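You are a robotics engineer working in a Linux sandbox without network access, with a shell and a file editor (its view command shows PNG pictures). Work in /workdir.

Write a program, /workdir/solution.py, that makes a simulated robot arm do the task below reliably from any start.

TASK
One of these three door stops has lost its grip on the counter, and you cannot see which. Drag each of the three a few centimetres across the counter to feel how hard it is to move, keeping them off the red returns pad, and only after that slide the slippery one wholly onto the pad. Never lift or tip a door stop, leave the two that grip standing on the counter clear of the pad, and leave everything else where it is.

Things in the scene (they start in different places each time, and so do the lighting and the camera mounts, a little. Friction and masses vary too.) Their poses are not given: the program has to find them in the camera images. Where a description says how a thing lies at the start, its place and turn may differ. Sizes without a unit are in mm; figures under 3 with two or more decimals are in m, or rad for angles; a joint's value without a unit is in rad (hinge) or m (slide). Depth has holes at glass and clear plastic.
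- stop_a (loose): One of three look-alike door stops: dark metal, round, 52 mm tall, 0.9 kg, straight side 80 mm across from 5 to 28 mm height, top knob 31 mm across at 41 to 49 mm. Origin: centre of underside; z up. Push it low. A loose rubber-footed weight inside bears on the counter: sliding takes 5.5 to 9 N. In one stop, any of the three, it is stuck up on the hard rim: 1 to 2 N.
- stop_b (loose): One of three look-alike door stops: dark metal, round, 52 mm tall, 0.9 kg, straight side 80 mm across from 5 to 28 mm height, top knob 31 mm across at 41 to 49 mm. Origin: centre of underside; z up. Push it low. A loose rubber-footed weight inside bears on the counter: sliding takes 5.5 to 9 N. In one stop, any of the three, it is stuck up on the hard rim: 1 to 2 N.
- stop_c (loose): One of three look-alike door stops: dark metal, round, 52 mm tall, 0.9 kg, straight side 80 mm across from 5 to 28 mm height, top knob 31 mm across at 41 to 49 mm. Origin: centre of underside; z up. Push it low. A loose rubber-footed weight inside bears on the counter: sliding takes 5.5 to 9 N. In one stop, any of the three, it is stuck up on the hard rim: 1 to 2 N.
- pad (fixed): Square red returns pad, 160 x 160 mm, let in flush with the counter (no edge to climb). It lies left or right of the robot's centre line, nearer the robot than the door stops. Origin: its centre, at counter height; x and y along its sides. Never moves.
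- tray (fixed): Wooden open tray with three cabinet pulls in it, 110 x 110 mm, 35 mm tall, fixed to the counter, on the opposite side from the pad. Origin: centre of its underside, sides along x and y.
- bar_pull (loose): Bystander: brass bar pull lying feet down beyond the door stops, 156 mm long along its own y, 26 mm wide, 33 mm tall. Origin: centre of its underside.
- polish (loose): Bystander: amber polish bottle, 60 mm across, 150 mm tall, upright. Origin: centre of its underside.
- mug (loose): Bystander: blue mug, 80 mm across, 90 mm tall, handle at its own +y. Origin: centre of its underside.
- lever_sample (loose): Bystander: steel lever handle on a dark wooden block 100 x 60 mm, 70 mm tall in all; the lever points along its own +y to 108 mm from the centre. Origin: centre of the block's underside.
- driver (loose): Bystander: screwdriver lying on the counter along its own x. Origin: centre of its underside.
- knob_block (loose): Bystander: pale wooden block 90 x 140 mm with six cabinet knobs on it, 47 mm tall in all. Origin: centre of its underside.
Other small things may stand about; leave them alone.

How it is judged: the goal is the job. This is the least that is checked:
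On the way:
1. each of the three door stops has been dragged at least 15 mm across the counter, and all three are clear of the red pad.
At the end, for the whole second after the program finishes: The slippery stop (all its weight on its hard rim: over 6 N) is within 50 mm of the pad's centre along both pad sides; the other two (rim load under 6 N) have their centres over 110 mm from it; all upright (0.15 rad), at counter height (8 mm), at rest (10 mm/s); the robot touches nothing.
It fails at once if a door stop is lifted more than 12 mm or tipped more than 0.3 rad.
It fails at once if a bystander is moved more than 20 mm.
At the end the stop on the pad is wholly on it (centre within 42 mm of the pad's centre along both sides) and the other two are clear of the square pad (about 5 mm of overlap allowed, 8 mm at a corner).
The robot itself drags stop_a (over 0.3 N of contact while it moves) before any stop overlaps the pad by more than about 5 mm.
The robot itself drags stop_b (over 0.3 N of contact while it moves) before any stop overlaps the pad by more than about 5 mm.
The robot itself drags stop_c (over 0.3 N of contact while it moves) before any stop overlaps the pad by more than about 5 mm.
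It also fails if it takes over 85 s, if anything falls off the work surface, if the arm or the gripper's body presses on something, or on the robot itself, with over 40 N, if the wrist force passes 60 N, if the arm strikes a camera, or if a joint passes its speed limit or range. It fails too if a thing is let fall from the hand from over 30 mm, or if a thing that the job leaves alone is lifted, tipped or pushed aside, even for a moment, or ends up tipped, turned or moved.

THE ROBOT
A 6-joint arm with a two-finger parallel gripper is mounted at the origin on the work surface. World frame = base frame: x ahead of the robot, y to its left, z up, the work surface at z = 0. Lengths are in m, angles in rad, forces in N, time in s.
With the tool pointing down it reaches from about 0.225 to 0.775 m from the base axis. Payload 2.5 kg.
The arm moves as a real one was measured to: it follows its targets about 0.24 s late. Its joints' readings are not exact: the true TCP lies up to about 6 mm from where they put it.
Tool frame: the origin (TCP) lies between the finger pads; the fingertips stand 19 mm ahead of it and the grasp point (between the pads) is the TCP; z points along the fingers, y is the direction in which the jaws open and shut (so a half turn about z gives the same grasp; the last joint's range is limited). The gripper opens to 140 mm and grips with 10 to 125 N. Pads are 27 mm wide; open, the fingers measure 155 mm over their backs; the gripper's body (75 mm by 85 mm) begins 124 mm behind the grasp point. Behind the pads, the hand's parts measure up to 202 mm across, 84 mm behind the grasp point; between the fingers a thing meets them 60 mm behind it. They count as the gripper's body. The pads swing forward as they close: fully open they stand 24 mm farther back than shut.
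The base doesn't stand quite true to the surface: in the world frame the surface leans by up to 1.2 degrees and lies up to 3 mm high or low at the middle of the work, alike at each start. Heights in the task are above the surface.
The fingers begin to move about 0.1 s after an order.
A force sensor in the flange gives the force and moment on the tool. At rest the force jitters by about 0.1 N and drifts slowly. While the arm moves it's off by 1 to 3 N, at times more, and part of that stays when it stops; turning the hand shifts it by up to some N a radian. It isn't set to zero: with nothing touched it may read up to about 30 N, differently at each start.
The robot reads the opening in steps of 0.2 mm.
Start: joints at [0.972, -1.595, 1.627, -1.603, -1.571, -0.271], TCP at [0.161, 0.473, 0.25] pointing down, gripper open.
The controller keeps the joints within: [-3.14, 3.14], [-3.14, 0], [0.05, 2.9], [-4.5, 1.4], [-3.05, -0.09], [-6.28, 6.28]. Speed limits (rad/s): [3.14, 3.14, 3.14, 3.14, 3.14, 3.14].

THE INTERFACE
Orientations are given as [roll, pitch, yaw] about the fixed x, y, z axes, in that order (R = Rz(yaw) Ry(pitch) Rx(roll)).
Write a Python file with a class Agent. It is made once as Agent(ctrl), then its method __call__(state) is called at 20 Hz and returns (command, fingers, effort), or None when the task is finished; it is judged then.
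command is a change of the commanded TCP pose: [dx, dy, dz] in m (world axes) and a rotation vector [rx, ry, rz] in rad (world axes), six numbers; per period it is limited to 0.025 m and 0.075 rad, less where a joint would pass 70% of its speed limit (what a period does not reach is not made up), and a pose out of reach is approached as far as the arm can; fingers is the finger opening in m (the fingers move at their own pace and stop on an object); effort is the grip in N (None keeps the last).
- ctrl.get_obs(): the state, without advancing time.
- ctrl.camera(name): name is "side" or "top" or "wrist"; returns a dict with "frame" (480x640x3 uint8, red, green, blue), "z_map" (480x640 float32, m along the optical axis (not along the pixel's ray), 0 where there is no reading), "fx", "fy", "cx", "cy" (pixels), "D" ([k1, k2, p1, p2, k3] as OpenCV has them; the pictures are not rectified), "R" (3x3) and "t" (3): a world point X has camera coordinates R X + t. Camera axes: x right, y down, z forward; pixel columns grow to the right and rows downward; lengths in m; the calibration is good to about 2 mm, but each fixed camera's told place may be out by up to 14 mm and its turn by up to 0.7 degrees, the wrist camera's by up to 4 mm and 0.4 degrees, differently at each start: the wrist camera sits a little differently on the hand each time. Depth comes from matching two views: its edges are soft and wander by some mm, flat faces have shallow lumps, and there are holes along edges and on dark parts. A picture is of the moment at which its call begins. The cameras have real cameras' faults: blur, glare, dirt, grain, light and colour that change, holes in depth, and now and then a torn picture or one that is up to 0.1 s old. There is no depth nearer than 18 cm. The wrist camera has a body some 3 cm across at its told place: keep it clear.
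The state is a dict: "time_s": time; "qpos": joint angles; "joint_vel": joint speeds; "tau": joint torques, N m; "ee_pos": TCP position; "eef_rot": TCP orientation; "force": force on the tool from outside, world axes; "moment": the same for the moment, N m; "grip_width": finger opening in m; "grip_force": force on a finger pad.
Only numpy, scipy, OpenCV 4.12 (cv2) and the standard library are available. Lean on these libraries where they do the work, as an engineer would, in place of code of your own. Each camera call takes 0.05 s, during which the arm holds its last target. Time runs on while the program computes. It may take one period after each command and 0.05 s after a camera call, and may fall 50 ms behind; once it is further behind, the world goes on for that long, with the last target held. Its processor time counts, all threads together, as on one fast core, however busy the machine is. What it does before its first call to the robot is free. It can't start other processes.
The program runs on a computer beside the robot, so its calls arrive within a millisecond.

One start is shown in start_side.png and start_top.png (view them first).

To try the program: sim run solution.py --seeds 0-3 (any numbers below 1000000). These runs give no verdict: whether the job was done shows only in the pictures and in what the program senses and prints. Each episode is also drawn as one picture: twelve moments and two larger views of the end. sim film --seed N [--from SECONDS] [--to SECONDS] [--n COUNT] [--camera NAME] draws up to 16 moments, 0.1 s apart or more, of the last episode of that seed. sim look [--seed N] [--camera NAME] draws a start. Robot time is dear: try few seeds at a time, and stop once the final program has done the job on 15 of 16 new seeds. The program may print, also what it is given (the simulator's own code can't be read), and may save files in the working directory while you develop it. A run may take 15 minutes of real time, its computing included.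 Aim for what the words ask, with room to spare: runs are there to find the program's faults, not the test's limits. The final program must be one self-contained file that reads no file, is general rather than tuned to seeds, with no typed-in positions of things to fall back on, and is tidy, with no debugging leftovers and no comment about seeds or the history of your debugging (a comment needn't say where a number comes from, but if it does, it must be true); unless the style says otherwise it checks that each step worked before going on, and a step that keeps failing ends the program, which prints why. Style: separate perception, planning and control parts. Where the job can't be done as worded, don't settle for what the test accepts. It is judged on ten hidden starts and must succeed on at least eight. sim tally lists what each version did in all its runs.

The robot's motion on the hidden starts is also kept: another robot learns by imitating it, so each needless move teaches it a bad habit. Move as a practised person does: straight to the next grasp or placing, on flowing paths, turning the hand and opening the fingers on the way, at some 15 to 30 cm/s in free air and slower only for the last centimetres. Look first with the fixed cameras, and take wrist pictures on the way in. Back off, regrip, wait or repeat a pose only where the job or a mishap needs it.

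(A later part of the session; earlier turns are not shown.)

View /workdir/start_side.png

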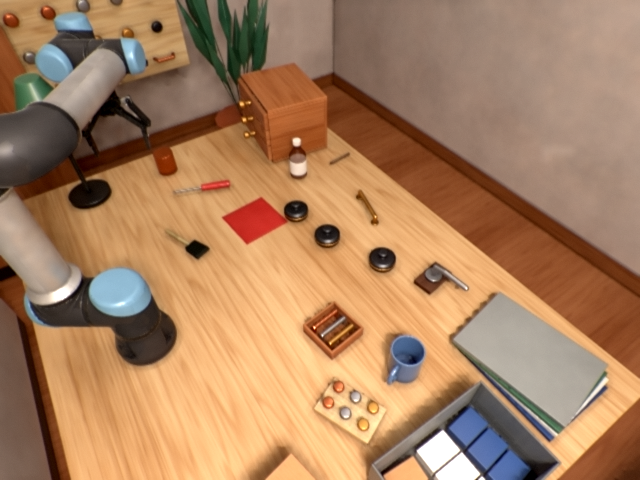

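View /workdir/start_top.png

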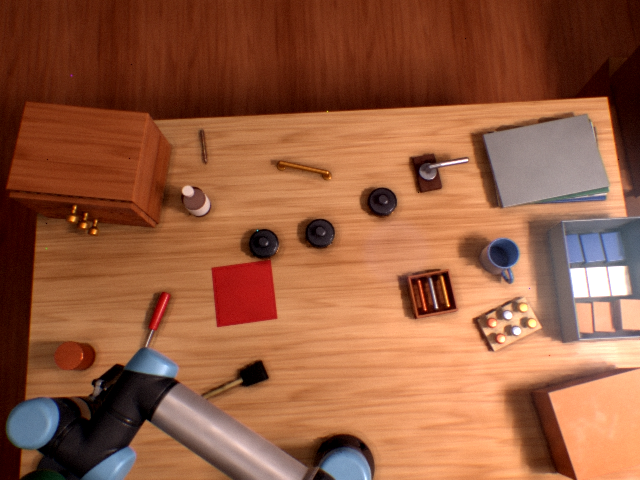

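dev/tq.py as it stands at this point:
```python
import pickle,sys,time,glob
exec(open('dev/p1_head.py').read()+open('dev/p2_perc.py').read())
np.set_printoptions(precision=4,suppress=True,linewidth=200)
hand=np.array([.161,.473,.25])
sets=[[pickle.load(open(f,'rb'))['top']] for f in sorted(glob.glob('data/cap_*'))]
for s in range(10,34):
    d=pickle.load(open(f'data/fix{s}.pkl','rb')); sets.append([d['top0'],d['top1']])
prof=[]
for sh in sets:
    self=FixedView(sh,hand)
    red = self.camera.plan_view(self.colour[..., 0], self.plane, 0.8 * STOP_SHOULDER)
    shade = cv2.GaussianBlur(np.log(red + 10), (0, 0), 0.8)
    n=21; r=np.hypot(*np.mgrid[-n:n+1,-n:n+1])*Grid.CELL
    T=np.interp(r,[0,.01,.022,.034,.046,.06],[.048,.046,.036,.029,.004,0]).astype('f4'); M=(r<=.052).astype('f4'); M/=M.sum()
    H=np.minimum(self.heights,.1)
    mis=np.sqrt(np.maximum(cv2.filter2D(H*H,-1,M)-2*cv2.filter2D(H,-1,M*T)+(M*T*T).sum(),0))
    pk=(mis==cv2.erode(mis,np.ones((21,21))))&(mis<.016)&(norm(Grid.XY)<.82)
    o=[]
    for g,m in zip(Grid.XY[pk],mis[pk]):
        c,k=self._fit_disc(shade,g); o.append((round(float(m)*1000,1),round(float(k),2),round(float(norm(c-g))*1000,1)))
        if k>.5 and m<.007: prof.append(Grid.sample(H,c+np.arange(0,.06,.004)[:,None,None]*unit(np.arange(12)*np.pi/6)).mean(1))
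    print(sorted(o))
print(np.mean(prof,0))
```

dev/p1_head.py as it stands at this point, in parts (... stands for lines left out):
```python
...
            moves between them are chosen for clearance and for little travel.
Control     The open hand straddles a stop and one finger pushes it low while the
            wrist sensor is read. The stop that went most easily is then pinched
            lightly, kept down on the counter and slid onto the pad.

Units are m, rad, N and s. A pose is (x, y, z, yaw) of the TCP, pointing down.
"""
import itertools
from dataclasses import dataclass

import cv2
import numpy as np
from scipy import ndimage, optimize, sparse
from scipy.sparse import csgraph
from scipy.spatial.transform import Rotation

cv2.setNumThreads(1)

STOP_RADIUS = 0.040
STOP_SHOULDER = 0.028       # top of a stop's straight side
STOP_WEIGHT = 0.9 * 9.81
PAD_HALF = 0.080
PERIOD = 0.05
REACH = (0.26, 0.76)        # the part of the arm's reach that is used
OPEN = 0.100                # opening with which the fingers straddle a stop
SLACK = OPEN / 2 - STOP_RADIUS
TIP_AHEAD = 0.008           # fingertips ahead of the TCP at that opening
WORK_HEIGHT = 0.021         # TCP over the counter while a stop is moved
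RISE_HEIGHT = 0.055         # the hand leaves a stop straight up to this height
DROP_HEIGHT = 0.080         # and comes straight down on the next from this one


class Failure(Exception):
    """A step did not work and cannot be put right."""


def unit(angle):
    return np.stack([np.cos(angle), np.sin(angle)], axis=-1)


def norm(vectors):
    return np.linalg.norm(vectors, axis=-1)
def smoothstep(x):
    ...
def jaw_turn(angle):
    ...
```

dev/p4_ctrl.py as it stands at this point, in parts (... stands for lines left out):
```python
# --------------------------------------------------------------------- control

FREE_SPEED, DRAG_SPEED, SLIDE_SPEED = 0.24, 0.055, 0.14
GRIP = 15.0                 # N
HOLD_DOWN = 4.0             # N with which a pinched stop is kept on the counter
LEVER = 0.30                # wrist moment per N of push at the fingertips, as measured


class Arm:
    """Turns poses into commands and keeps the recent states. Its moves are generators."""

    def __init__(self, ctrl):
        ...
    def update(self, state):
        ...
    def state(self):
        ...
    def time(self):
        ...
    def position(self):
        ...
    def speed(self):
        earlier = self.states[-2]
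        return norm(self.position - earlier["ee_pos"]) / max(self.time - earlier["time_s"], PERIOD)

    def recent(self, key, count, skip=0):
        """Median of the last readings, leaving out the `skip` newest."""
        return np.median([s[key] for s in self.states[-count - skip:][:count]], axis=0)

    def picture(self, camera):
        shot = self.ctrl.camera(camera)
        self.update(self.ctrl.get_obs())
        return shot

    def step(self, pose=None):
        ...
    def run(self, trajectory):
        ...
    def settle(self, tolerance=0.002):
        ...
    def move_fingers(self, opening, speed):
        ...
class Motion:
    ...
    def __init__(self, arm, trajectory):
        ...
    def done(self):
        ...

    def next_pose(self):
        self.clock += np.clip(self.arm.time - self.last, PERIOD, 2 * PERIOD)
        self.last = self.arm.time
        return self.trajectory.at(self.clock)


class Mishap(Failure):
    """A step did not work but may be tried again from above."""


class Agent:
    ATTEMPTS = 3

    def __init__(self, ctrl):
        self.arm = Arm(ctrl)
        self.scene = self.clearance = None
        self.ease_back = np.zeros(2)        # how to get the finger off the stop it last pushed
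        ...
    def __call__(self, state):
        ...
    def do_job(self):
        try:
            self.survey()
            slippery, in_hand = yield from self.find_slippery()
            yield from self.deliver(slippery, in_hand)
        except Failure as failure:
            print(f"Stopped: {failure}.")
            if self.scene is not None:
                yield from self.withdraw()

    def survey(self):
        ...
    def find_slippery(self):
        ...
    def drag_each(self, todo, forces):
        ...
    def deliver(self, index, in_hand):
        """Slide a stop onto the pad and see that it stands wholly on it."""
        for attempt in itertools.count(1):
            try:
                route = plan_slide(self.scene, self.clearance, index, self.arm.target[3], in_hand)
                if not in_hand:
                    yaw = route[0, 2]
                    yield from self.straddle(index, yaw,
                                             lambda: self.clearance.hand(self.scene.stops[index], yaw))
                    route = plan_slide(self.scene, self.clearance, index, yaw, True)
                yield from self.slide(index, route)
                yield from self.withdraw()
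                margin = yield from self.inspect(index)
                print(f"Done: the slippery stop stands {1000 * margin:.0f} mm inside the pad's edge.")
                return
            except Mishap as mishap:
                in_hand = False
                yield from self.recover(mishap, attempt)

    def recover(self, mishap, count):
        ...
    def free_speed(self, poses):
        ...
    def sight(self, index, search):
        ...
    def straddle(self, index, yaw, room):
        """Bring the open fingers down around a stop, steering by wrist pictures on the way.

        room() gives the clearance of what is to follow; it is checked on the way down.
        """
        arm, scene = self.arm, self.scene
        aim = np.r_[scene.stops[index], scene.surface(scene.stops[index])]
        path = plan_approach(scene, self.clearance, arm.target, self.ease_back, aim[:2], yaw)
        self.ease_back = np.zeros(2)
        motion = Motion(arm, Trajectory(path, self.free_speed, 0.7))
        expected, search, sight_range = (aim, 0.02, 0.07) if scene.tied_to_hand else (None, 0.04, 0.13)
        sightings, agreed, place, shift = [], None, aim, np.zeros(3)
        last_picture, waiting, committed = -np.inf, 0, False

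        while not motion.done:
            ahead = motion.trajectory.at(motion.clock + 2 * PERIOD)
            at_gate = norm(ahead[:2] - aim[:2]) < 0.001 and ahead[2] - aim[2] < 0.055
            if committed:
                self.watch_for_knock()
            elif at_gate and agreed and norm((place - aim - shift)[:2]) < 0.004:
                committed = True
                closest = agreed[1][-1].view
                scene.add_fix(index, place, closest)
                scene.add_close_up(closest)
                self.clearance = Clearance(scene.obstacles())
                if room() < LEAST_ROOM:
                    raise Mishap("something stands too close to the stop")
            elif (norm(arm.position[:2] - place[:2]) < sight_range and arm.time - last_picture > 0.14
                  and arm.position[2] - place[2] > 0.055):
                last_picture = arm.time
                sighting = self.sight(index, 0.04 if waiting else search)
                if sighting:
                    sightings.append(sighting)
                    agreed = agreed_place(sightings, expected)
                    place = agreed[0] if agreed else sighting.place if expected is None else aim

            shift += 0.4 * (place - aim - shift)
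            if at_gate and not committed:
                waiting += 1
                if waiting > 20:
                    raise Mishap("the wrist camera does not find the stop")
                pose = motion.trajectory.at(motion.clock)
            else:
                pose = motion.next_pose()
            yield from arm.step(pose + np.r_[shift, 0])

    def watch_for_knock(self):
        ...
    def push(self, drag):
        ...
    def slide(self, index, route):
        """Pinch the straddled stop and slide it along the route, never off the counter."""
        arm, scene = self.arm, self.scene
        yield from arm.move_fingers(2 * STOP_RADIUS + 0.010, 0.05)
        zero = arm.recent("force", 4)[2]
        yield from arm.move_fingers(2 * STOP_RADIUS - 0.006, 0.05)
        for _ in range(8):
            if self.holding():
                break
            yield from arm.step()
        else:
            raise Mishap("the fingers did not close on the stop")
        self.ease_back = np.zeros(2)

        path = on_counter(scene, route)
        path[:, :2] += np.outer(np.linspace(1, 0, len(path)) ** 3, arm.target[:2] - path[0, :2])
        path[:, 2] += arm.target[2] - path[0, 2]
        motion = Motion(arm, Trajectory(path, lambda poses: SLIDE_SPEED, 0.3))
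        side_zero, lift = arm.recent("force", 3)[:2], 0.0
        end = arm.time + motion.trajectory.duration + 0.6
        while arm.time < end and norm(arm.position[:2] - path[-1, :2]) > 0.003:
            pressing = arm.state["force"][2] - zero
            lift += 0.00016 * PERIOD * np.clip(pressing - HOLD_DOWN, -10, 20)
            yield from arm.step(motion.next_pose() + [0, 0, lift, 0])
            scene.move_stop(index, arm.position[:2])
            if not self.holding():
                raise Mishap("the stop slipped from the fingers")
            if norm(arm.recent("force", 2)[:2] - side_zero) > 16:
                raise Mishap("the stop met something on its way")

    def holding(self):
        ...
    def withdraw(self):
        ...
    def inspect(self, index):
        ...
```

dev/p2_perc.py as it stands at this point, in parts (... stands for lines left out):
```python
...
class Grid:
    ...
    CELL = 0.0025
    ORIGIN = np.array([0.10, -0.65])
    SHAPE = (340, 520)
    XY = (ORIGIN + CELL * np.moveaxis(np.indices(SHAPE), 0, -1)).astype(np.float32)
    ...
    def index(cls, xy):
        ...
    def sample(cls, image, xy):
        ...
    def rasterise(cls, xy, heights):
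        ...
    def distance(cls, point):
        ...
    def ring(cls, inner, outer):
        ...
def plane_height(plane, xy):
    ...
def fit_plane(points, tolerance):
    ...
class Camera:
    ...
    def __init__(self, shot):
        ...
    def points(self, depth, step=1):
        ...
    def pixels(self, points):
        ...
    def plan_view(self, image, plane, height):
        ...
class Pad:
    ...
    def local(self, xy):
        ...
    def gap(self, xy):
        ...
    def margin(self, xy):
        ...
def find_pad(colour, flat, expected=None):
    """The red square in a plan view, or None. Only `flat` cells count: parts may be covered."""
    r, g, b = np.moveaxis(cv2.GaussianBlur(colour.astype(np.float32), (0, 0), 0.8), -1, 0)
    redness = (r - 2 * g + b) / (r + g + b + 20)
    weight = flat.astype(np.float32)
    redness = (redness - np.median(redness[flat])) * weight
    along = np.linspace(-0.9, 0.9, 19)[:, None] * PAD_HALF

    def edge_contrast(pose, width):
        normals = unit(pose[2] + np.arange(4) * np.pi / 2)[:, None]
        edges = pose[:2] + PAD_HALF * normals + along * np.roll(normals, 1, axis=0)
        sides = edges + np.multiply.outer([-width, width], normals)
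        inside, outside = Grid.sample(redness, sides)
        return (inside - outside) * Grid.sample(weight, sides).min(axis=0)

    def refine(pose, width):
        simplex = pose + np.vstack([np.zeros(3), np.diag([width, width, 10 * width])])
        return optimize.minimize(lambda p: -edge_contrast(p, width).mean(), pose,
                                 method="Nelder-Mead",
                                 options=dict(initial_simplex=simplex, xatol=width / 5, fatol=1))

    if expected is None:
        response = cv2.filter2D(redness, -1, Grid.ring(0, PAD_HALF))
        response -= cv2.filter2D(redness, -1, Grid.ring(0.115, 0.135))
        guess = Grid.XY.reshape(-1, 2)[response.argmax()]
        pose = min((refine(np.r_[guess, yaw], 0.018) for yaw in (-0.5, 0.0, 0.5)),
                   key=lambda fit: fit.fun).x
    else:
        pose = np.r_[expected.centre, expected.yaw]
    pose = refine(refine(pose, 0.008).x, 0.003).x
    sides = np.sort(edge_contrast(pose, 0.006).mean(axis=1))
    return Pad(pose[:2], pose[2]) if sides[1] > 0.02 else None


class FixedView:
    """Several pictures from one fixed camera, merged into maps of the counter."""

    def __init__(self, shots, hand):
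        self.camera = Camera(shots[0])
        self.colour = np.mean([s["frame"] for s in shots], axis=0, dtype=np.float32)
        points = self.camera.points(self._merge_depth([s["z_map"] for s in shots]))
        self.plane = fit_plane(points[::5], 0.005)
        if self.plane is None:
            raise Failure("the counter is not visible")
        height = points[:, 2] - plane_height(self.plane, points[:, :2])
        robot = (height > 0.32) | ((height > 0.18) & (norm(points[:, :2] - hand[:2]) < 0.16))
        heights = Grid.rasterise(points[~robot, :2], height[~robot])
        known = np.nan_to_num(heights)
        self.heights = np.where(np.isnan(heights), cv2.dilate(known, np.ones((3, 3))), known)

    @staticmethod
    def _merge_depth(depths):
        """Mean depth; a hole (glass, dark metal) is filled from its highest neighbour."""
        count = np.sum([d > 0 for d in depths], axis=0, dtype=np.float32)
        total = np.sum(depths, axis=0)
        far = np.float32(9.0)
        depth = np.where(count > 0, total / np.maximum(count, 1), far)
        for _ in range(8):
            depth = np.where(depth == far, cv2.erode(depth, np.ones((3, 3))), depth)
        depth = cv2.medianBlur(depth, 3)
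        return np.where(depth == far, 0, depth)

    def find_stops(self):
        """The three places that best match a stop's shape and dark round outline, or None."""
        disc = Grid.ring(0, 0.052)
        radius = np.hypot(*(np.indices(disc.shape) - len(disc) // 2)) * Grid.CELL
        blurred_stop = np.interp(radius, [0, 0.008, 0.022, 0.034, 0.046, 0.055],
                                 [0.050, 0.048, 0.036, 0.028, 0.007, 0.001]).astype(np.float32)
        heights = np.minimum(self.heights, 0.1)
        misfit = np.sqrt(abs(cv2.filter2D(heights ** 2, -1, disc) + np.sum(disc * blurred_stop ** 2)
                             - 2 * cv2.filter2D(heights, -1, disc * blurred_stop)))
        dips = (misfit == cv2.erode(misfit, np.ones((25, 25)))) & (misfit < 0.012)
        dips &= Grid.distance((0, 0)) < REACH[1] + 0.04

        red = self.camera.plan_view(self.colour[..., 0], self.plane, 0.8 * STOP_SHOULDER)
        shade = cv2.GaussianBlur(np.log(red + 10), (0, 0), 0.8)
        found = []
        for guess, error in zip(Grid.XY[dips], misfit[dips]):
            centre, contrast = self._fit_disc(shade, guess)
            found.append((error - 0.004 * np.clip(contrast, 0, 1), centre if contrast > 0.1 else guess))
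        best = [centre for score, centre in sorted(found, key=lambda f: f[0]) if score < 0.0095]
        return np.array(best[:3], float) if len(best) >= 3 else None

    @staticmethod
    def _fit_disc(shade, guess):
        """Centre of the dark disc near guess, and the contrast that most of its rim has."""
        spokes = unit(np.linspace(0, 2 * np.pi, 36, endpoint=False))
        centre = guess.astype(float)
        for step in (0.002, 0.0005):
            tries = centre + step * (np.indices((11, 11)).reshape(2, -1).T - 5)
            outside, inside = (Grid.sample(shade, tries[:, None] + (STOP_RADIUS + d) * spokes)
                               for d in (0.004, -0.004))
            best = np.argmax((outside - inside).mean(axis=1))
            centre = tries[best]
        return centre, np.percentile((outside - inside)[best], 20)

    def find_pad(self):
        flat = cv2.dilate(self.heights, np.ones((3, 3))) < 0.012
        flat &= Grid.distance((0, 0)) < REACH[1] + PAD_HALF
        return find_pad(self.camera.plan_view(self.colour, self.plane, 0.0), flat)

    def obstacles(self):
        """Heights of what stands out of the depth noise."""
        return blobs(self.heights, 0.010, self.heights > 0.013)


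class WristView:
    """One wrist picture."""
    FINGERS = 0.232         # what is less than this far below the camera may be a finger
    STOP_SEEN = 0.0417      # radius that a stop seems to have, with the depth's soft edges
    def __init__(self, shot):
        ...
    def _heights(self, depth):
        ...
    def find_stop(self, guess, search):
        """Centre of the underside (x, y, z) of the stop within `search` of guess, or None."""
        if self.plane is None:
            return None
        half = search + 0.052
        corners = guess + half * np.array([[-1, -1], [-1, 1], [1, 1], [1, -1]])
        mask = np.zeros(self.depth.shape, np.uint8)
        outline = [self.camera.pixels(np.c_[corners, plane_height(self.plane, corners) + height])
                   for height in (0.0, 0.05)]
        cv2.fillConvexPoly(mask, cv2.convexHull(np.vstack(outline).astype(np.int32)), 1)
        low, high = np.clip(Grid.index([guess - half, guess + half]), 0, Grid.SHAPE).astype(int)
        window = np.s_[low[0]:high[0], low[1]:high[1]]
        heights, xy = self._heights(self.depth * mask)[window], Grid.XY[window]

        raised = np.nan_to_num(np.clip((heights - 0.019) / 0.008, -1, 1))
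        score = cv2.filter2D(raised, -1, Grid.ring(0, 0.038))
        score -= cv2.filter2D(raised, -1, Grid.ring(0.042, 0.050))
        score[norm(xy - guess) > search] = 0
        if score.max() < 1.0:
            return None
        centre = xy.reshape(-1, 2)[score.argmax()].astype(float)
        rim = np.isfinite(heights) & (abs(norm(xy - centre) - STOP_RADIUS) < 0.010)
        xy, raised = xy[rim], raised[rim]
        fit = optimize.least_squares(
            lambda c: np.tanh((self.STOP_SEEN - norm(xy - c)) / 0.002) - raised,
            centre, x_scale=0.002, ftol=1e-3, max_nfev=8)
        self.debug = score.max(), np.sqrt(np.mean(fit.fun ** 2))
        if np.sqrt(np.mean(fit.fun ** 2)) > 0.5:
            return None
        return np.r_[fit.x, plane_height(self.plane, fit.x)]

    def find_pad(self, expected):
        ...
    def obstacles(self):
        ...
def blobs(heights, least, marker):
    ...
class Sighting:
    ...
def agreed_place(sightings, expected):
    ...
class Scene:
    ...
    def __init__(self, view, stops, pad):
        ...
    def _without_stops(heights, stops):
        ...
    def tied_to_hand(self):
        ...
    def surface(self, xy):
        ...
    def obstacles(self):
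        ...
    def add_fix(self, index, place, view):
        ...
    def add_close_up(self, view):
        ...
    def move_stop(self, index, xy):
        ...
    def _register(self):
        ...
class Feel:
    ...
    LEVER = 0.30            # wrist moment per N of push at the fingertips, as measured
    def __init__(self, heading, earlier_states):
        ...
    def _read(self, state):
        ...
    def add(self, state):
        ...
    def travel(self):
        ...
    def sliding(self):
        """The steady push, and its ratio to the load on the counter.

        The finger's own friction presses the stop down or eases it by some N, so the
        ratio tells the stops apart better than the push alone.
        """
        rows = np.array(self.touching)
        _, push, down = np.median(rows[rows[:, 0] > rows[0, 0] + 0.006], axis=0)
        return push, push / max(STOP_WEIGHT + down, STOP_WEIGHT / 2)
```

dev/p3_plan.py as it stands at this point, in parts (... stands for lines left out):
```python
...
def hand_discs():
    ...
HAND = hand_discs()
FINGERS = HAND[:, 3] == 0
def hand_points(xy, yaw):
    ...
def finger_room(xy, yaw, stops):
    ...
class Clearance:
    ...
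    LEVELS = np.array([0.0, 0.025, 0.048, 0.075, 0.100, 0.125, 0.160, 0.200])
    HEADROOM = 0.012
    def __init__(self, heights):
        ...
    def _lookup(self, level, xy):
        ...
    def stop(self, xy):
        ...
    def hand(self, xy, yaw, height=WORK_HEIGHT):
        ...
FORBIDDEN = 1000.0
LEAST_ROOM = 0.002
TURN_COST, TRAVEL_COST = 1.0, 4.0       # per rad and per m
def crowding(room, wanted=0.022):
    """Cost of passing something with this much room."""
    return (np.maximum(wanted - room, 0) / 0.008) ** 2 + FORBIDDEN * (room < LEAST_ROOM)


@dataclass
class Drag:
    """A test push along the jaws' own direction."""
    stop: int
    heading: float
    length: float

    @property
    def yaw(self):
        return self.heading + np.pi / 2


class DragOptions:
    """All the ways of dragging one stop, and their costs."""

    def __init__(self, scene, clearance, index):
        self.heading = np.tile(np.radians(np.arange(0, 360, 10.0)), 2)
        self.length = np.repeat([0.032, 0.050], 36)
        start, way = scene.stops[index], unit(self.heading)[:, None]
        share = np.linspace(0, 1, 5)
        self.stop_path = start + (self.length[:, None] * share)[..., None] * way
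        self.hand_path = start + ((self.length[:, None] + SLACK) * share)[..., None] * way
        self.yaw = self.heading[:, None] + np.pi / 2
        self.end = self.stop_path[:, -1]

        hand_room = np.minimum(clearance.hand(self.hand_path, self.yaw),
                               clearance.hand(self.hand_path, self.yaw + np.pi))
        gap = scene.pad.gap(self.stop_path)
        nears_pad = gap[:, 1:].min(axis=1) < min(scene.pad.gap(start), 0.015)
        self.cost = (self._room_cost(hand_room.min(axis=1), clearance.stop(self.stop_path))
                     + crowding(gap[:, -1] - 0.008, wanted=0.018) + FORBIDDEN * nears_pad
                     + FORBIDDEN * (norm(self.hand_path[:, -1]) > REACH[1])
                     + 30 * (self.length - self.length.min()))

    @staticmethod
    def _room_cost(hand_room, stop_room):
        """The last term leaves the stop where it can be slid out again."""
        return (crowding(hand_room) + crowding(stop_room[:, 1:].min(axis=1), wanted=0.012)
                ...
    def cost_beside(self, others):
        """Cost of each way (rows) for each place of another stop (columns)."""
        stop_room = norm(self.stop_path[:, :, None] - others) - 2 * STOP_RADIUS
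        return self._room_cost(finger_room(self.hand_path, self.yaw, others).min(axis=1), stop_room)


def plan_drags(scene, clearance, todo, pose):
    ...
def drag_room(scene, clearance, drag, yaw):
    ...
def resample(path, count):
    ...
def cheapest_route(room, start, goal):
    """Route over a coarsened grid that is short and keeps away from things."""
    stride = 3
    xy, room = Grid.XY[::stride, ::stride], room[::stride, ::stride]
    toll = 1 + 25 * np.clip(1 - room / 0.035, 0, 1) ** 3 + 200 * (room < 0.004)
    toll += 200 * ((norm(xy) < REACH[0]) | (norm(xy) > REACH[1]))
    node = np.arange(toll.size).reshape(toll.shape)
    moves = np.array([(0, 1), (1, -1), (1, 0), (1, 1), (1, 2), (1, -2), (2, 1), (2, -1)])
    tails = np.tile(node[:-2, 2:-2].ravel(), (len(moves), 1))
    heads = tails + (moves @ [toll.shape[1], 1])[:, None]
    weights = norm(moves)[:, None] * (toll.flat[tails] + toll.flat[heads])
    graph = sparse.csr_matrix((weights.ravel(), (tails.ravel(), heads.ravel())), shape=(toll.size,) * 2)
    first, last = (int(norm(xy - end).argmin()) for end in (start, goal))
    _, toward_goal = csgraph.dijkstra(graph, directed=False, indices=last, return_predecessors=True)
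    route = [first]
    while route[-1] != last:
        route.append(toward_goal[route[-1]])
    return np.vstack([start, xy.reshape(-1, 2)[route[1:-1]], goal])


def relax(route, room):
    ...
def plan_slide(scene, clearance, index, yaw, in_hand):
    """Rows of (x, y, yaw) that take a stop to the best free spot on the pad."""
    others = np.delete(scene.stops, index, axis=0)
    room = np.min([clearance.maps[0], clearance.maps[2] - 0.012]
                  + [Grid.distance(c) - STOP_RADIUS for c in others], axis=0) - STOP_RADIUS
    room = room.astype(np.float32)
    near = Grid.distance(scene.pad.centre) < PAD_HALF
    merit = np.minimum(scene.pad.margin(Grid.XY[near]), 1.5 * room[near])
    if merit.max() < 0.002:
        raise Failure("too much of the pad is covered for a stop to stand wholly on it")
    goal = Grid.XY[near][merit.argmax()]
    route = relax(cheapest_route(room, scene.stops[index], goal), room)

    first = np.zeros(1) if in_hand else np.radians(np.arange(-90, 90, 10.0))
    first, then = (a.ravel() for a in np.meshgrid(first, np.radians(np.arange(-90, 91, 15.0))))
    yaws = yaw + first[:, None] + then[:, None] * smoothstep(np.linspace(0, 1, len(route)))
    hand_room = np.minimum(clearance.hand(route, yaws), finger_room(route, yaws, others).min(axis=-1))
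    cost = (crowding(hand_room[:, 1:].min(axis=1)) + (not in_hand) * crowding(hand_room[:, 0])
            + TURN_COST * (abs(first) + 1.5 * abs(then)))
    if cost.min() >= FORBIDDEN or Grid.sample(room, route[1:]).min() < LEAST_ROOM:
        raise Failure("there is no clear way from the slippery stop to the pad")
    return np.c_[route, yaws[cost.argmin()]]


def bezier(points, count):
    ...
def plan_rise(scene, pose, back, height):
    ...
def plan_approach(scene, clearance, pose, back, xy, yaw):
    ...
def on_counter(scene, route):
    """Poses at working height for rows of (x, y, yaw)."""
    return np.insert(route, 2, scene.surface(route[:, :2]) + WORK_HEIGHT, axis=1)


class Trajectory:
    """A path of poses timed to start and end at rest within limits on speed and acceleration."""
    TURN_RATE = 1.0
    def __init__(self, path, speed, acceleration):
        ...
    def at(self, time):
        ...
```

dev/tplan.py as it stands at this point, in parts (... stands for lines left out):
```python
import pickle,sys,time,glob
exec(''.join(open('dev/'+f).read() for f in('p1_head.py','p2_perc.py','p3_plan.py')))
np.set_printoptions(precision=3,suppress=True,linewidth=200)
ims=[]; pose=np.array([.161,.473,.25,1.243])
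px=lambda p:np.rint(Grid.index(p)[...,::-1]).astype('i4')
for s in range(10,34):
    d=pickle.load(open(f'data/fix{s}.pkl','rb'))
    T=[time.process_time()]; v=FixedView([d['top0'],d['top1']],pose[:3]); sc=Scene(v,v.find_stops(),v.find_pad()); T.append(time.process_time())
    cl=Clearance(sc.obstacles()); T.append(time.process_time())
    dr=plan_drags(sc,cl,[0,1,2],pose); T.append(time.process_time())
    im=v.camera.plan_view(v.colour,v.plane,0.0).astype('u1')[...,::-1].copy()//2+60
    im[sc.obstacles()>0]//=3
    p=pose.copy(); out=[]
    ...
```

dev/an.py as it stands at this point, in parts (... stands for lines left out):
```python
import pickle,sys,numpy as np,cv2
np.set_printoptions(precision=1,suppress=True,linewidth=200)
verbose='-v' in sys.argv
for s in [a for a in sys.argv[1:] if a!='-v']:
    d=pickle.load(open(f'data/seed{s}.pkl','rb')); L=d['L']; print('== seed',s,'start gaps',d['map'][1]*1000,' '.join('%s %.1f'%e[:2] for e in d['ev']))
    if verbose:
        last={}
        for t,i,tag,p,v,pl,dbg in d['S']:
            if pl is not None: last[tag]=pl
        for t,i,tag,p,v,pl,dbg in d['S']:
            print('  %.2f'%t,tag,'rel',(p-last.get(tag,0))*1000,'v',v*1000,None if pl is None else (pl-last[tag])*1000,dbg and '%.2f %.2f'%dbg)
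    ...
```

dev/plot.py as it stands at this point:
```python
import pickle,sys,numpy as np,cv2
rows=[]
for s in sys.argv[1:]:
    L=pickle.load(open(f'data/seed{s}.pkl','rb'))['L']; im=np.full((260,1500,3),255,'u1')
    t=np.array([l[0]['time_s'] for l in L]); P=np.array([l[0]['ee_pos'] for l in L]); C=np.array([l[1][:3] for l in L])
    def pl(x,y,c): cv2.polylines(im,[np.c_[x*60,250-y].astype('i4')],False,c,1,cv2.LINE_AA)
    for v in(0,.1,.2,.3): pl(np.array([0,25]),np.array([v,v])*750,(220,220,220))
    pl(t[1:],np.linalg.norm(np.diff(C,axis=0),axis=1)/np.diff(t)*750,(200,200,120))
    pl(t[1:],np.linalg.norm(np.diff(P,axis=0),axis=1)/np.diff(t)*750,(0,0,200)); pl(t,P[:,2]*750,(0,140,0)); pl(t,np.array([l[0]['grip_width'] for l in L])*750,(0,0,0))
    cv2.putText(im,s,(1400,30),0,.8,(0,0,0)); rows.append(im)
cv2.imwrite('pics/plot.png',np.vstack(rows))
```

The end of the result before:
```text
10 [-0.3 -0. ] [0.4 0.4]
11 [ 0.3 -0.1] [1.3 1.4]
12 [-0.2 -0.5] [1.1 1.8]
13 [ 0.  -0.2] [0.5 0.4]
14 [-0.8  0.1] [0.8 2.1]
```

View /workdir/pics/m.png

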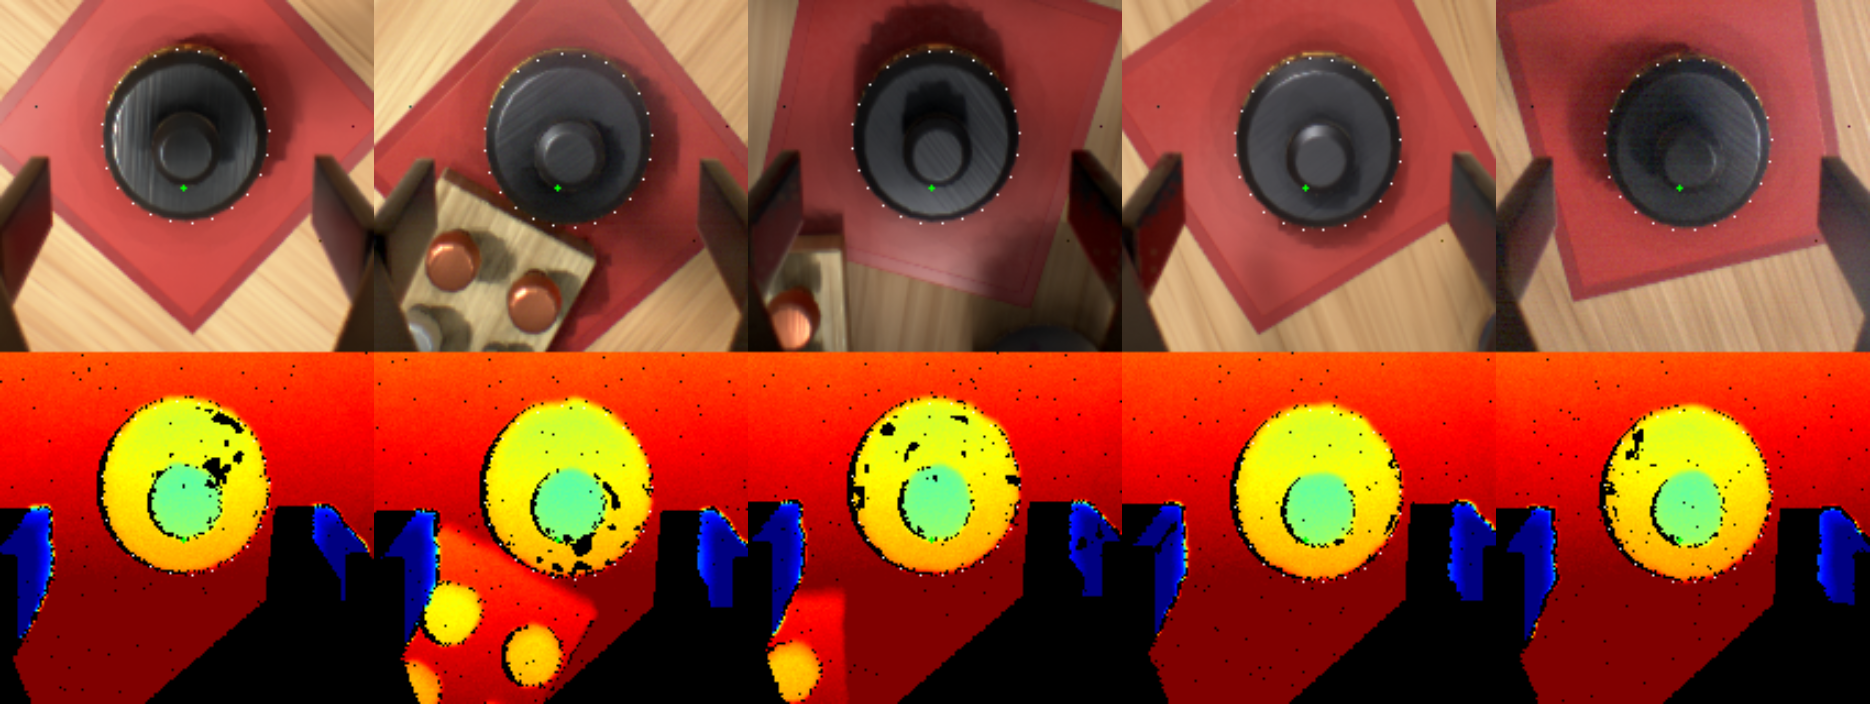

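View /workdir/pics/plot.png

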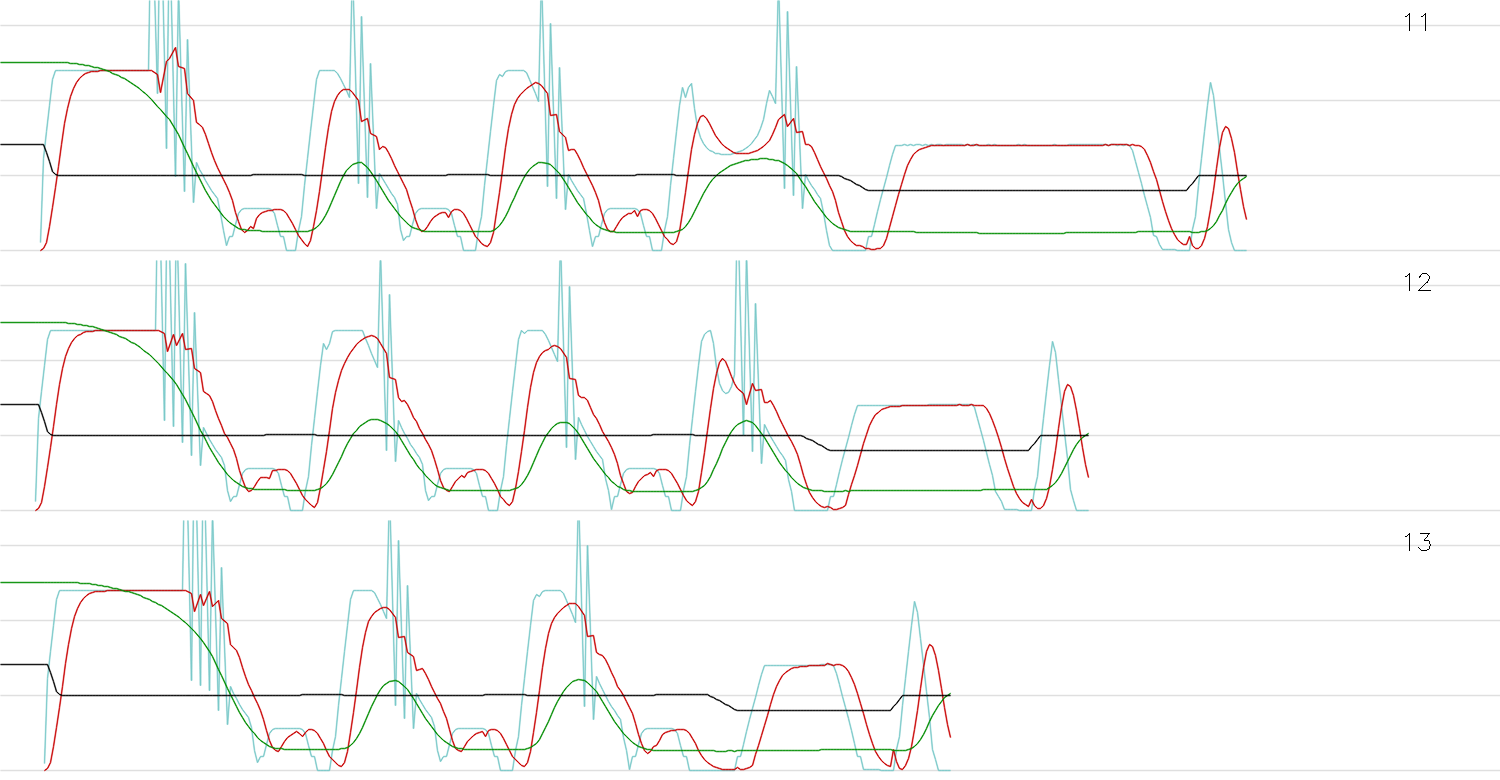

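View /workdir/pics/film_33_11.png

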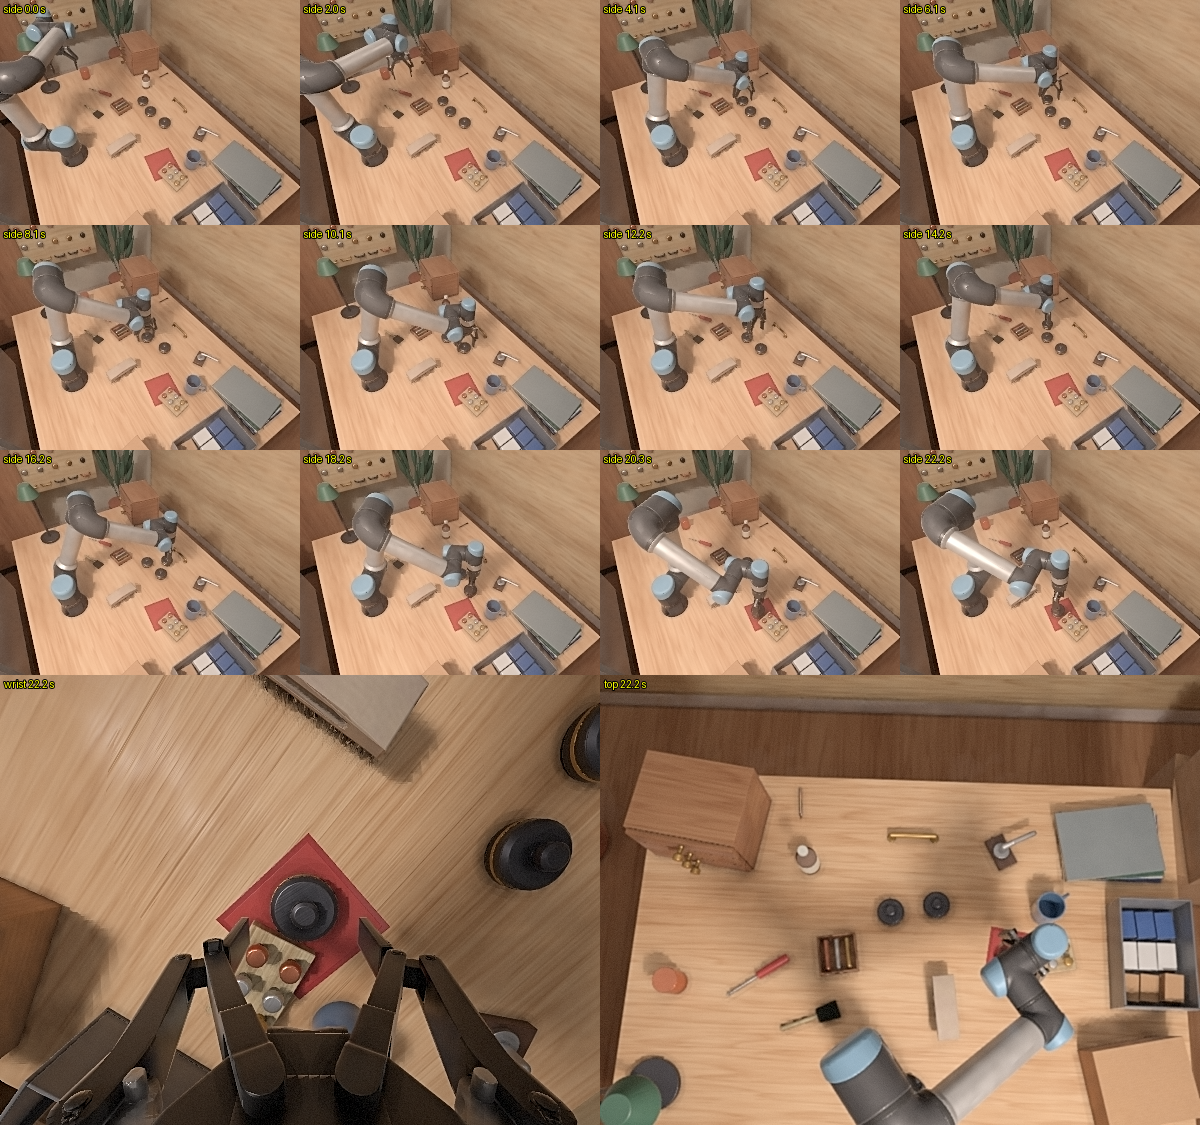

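```bash
cd /workdir; python3 - <<'E'
def edit(p,*pairs):
    s=open(p).read()
    for a,b in pairs:
        assert s.count(a)==1,(a,s.count(a)); s=s.replace(a,b)
    open(p,'w').write(s)
edit('dev/p1_head.py',('import itertools\n','import contextlib\nimport itertools\n'),('from scipy.spatial.transform import Rotation\n',''),
('''def unit(angle)''','''class Mishap(Failure):
    """A step did not work but may be tried again from above."""


def unit(angle)'''))
edit('dev/p2_perc.py',('FINGERS = 0.232','FINGERS = 0.225'),('sides[1] > 0.02','sides[1] > 0.04'),
("        self.debug = score.max(), np.sqrt(np.mean(fit.fun ** 2))\n",""),
('''        """The steady push, and its ratio to the load on the counter.

        The finger's own friction presses the stop down or eases it by some N, so the
        ratio tells the stops apart better than the push alone.
        """
        rows = np.array(self.touching)
        _, push, down = np.median(rows[rows[:, 0] > rows[0, 0] + 0.006], axis=0)
        return push, push / max(STOP_WEIGHT + down, STOP_WEIGHT / 2)
''','''        """The steady push, and the load with which the stop bore on the counter meanwhile."""
        rows = np.array(self.touching)
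        _, push, down = np.median(rows[rows[:, 0] > rows[0, 0] + 0.006], axis=0)
        return push, max(STOP_WEIGHT + down, STOP_WEIGHT / 2)


def rank_by_friction(readings):
    """Stops from easiest to hardest, and by how many N the second resists more than the first.

    The pushing finger's own friction presses a stop down or eases it by several N, enough
    to hide the difference, so each push is weighed against the load it was felt under.
    """
    order = sorted(readings, key=lambda stop: np.divide(*readings[stop]))
    least_friction = np.divide(*readings[order[0]])
    push, load = readings[order[1]]
    return order, push - least_friction * load
'''))
edit('dev/p3_plan.py',('[0.032, 0.050]','[0.035, 0.050]'),
('''        self.stop_path = start + (self.length[:, None] * share)[..., None] * way
        self.hand_path = start + ((self.length[:, None] + SLACK) * share)[..., None] * way
''','''        self.path = start + ((self.length[:, None] + SLACK) * share)[..., None] * way
'''),
('self.end = self.stop_path[:, -1]','self.end = start + self.length[:, None] * way[:, 0]'),
('''        hand_room = np.minimum(clearance.hand(self.hand_path, self.yaw),
                               clearance.hand(self.hand_path, self.yaw + np.pi))
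        gap = scene.pad.gap(self.stop_path)
        nears_pad = gap[:, 1:].min(axis=1) < min(scene.pad.gap(start), 0.015)
        self.cost = (self._room_cost(hand_room.min(axis=1), clearance.stop(self.stop_path))
                     + crowding(gap[:, -1] - 0.008, wanted=0.018) + FORBIDDEN * nears_pad
                     + FORBIDDEN * (norm(self.hand_path[:, -1]) > REACH[1])
''','''        hand_room = np.minimum(clearance.hand(self.path, self.yaw),
                               clearance.hand(self.path, self.yaw + np.pi))
        nears_pad = scene.pad.gap(self.path[:, 1:]).min(axis=1) < min(scene.pad.gap(start), 0.012)
        self.cost = (self._room_cost(hand_room.min(axis=1), clearance.stop(self.path))
                     + crowding(scene.pad.gap(self.end) - 0.008) + FORBIDDEN * nears_pad
                     + FORBIDDEN * (norm(self.path[:, -1]) > REACH[1])
'''),
('''        stop_room = norm(self.stop_path[:, :, None] - others) - 2 * STOP_RADIUS
        return self._room_cost(finger_room(self.hand_path, self.yaw, others).min(axis=1), stop_room)''',
'''        stop_room = norm(self.path[:, :, None] - others) - 2 * STOP_RADIUS
        return self._room_cost(finger_room(self.path, self.yaw, others).min(axis=1), stop_room)'''),
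('''    """All the ways of dragging one stop, and their costs."""''','''    """All the ways of dragging one stop, and their costs.

    The hand goes farther than the stop by the slack; room is asked for the stop that far too.
    """'''),
('''    merit = np.minimum(scene.pad.margin(Grid.XY[near]), 1.5 * room[near])
    if merit.max() < 0.002:
        raise Failure("too much of the pad is covered for a stop to stand wholly on it")
    goal = Grid.XY[near][merit.argmax()]
''','''    margin = scene.pad.margin(Grid.XY[near])
    cost = crowding(room[near], wanted=0.032) + crowding(margin) - 10 * margin
    if cost.min() >= FORBIDDEN:
        raise Failure("too much of the pad is covered for a stop to stand wholly on it")
    goal = Grid.XY[near][cost.argmin()]
'''),
('TURN_RATE = 1.0','TURN_RATE = 1.25'),
('25 * np.clip(1 - room / 0.035, 0, 1) ** 3','60 * np.clip(1 - room / 0.035, 0, 1) ** 3'))
edit('dev/p4_ctrl.py',('''class Mishap(Failure):
    """A step did not work but may be tried again from above."""


''',''),
('''            if self.scene is not None:
                yield from self.withdraw()
''','''            if self.scene is not None:
                with contextlib.suppress(Failure):
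                    yield from self.withdraw()
'''),
('''        frictions, todo = {}, list(range(len(self.scene.stops)))
        for _ in range(2):
            last = yield from self.drag_each(todo, frictions)
            easiest, second = sorted(frictions, key=frictions.get)[:2]
            if frictions[easiest] < 0.75 * frictions[second]:
                return easiest, easiest == last
            todo = [easiest, second]
''','''        readings, todo = {}, range(len(self.scene.stops))
        for _ in range(2):
            last = yield from self.drag_each(todo, readings)
            order, lead = rank_by_friction(readings)
            if lead > CLEAR_LEAD:
                print(f"Stop {order[0] + 1} is the slippery one, by {lead:.1f} N.")
                return order[0], order[0] == last
            todo = order[:2]
'''),
('''    def drag_each(self, todo, frictions):
        """Enter each stop's friction in frictions.''','''    def drag_each(self, todo, readings):
        """Enter what each stop's drag felt like in readings.'''),
('frictions[drag.stop] = yield','readings[drag.stop] = yield'),
('Returns its friction on the counter."""','Returns the push and the load, in N."""'),
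('''        force, friction = feel.sliding()
        print(f"Stop {drag.stop + 1} slid {1000 * feel.travel:.0f} mm under {force:.1f} N:"
              f" friction {friction:.2f}.")
        return friction
''','''        force, load = feel.sliding()
        print(f"Stop {drag.stop + 1} slid {1000 * feel.travel:.0f} mm"
              f" with a push of {force:.1f} N under a load of {load:.1f} N.")
        return force, load
'''),
('''HOLD_DOWN = 4.0             # N with which a pinched stop is kept on the counter
''','''HOLD_DOWN = 3.0             # N with which a pinched stop is kept on the counter
CLEAR_LEAD = 1.0            # N by which the slippery stop must be easier than the next
'''),
('''    def picture(self, camera):''','''    def unloaded_force(self):
        """What the wrist sensor read when the fingers last touched nothing."""
        return np.median([s["force"] for s in self.states if s["grip_force"] < 0.1][-6:], axis=0)

    def picture(self, camera):'''),
('''        yield from arm.move_fingers(2 * STOP_RADIUS + 0.010, 0.05)
        zero = arm.recent("force", 4)[2]
        yield from arm.move_fingers(2 * STOP_RADIUS - 0.006, 0.05)
''','''        yield from arm.move_fingers(2 * STOP_RADIUS - 0.006, 0.06)
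'''),
('''        side_zero, lift = arm.recent("force", 3)[:2], 0.0
''','''        zero, lift = arm.unloaded_force(), 0.0
'''),
('''            pressing = arm.state["force"][2] - zero
            lift += 0.00016 * PERIOD * np.clip(pressing - HOLD_DOWN, -10, 20)
''','''            force = arm.recent("force", 2) - zero
            lift += 0.0002 * PERIOD * (force[2] - HOLD_DOWN)
'''),
('''norm(arm.recent("force", 2)[:2] - side_zero) > 16''','''norm(force[:2]) > 12 + 0.5 * max(force[2], 0)'''),
('''        """Slide a stop onto the pad and see that it stands wholly on it."""
''','''        """Slide a stop onto the pad and see that it stands wholly on it."""
        if in_hand:         # closing the fingers will centre it
            self.scene.move_stop(index, self.arm.target[:2])
'''),
('(None, 0.04, 0.13)','(None, 0.048, 0.13)'),('0.04 if waiting else search','0.048 if waiting else search'),('last_picture > 0.14','last_picture > 0.19'))
E
OMP_NUM_THREADS=1 python3 dev/tplan.py | cut -c1-3,22-; cat > dev/side.py <<'E'
import pickle,sys
exec(''.join(open('dev/'+f).read() for f in('p1_head.py','p2_perc.py')))
np.set_printoptions(precision=0,suppress=True,linewidth=200)
for s in range(10,34):
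    d=pickle.load(open(f'data/fix{s}.pkl','rb')); h=np.array([.161,.473,.25])
    a=FixedView([d['top0'],d['top1']],h); b=FixedView([d['side0'],d['side1']],h); A=a.find_stops(); B=b.find_stops()
    print(s,None if B is None else (1000*(B[np.argsort(B[:,1])]-A[np.argsort(A[:,1])]-(b.find_pad().centre-a.find_pad().centre))).ravel(),end='; ')
ims=[]
for s in range(10,15):
    d=pickle.load(open(f'data/seed{s}.pkl','rb')); ims.append(np.dstack([(d['obs']>0)*255,(d['close']>0)*255,(d['obs']>.048)*255]).astype('u1')[::-1,::-1])
cv2.imwrite('pics/plot.png',np.vstack([np.hstack(ims[:3]),np.hstack(ims[2:])]))
E
python3 dev/side.py
```

View /workdir/pics/plot.png

```text
10 .08 0: turn -31 room 31/46 top 250 2: turn 0 room 18/20 top 107 1: turn 0 room 32/41 top 105 | 49 43 m39 t0,0 | 30 40 m39 t0,0 | 32 45 m39 t0,0
11 .12 2: turn 8 room 32/63 top 250 1: turn 0 room 65/60 top 114 0: turn 0 room 112/74 top 113 | 25 32 m12 t0,0 | 25 19 m12 t50,0 | 25 18 m12 t69,-15
12 .07 0: turn -1 room 49/122 top 250 1: turn 0 room 74/36 top 113 2: turn 0 room 37/35 top 111 | 31 23 m38 t39,0 | 29 23 m38 t30,0 | 31 32 m38 t0,0
13 .07 1: turn 8 room 70/73 top 250 2: turn 0 room 112/27 top 130 0: turn 0 room 35/53 top 128 | 37 36 m40 t0,0 | 28 18 m40 t69,0 | 48 67 m40 t0,0
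14 .05 0: turn -1 room 44/82 top 250 1: turn 0 room 61/79 top 121 2: turn 0 room 66/128 top 122 | 48 55 m39 t0,0 | 60 69 m39 t0,0 | 54 44 m39 t0,0
15 .03 0: turn -1 room 12/78 top 250 1: turn 0 room 76/46 top 117 2: turn 0 room 40/47 top 116 | 9 19 m39 t50,0 | 37 18 m39 t0,0 | 66 48 m39 t0,0
16 .05 0: turn -21 room 18/61 top 250 2: turn 40 room 58/83 top 118 1: turn 0 room 25/80 top 119 | 29 21 m40 t40,0 | 27 25 m40 t0,0 | 31 20 m40 t20,0
17 .03 1: turn -1 room 51/117 top 250 0: turn 0 room 57/70 top 108 2: turn 0 room 36/74 top 107 | 29 21 m40 t50,0 | 31 21 m40 t50,0 | 44 27 m40 t0,14
18 .03 1: turn -1 room 92/50 top 250 0: turn 0 room 59/50 top 118 2: turn 0 room 31/77 top 116 | 29 21 m39 t-10,0 | 51 43 m39 t0,0 | 32 21 m39 t0,-14
19 .03 1: turn 8 room 40/76 top 250 0: turn 0 room 35/68 top 109 2: turn 0 room 43/67 top 108 | 29 19 m39 t0,0 | 48 68 m39 t0,0 | 41 27 m39 t0,0
20 .06 2: turn -1 room 33/61 top 250 0: turn 0 room 42/72 top 127 1: turn 0 room 58/96 top 128 | 29 20 m39 t30,0 | 70 77 m39 t0,0 | 53 25 m39 t0,0
21 .05 0: turn 18 room 56/71 top 250 2: turn 0 room 62/70 top 126 1: turn 0 room 72/72 top 128 | 45 58 m39 t0,0 | 29 19 m39 t0,45 | 29 23 m39 t20,0
22 .04 1: turn 8 room 64/74 top 250 2: turn 0 room 61/61 top 124 0: turn 0 room 102/60 top 125 | 29 10 m39 t0,0 | 50 55 m39 t0,0 | 29 22 m39 t30,0
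23 .04 2: turn -31 room 94/53 top 250 0: turn 9 room 101/57 top 114 1: turn 0 room 38/63 top 114 | 28 19 m39 t-50,0 | 29 20 m39 t0,-59 | 41 57 m39 t0,0
24 .03 0: turn -1 room 61/96 top 250 1: turn 0 room 120/40 top 109 2: turn 0 room 65/58 top 107 | 42 27 m39 t0,0 | 32 22 m39 t-10,0 | 20 21 m39 t0,-45
25 .04 2: turn 8 room 107/64 top 250 0: turn 0 room 115/63 top 98 1: turn 0 room 41/67 top 98 | 30 21 m39 t-29,0 | 29 18 m39 t0,-59 | 47 47 m39 t0,0
26 .02 1: turn -1 room 46/61 top 250 0: turn 9 room 50/70 top 114 2: turn 0 room 50/82 top 113 | 29 20 m40 t20,0 | 29 19 m40 t20,0 | 55 61 m40 t0,0
27 .03 1: turn 8 room 35/66 top 250 0: turn 0 room 98/64 top 119 2: turn 0 room 80/69 top 120 | 32 21 m39 t30,0 | 22 21 m39 t50,0 | 68 73 m39 t0,0
28 .04 0: turn 8 room 38/90 top 250 2: turn 0 room 78/48 top 120 1: turn 0 room 47/48 top 119 | 53 40 m39 t0,0 | 29 19 m39 t0,-45 | 37 47 m39 t0,0
29 .04 2: turn -1 room 38/82 top 250 1: turn 0 room 85/68 top 100 0: turn 0 room 25/65 top 100 | 44 34 m39 t0,0 | 30 26 m39 t0,0 | 85 67 m39 t0,0
30 .03 1: turn -21 room 91/70 top 250 0: turn 0 room 20/60 top 109 2: turn 0 room 90/81 top 110 | 29 29 m39 t0,0 | 89 70 m39 t0,0 | 31 28 m39 t0,0
31 .05 0: turn -21 room 23/79 top 250 2: turn 0 room 51/31 top 126 1: turn 0 room 58/54 top 124 | 10 18 m39 t-90,0 | 61 65 m39 t0,0 | 32 20 m39 t-10,0
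32 .1 2: turn 8 room 50/64 top 250 0: turn 0 room 42/60 top 124 1: turn 0 room 83/83 top 123 | 29 20 m37 t39,0 | 42 40 m37 t0,0 | 26 15 m37 t20,59
33 .03 1: turn -1 room 77/76 top 250 0: turn 0 room 120/74 top 125 2: turn 0 room 16/82 top 123 | 30 27 m39 t0,0 | 50 76 m39 t0,0 | 30 21 m39 t0,0
10 [ 1.  3. -1.  2. -3.  1.]; 11 [-4. -1. -4. -1. -5. -1.]; 12 [-3.  4. -5.  3. -9.  1.]; 13 [ 0.  1. -0.  1. -1.  0.]; 14 [-1.  1. -1. -1. -1. -1.]; 15 [ 0. -0. -0. -1.  1.  2.]; 16 [-2. -0. -4. -1. -5. -1.]; 17 [-4.  1. -4.  1. -6. -0.]; 18 [ 1. -1.  1.  0. -0.  0.]; 19 [-1.  1. -2. -0. -2. -1.]; 20 [-1. -1. -3. -1. -3. -1.]; 21 [-1.  1. -2. -0. -2. -1.]; 22 [-3. -1. -3.  1. -5. -0.]; 23 [-4.  1. -6. -0. -9.  1.]; 24 [ 1.  3.  1.  3. -0.  1.]; 25 [-7.  1. -4. -0. -2. -1.]; 26 [-0.  3. -3.  4. -5.  4.]; 27 [ 1. -1.  3. -1.  3. -2.]; 28 [-3. -0. -1. -1.  0. -1.]; 29 [-6.  0. -5.  0. -1. -1.]; 30 [ 0.  0.  1. -1.  1. -1.]; 31 [-3.  3. -3.  3. -5.  3.]; 32 [-0.  1. -0.  0. -1. -0.]; 33 [ 1.  2. -0.  2. -0.  1.];
```

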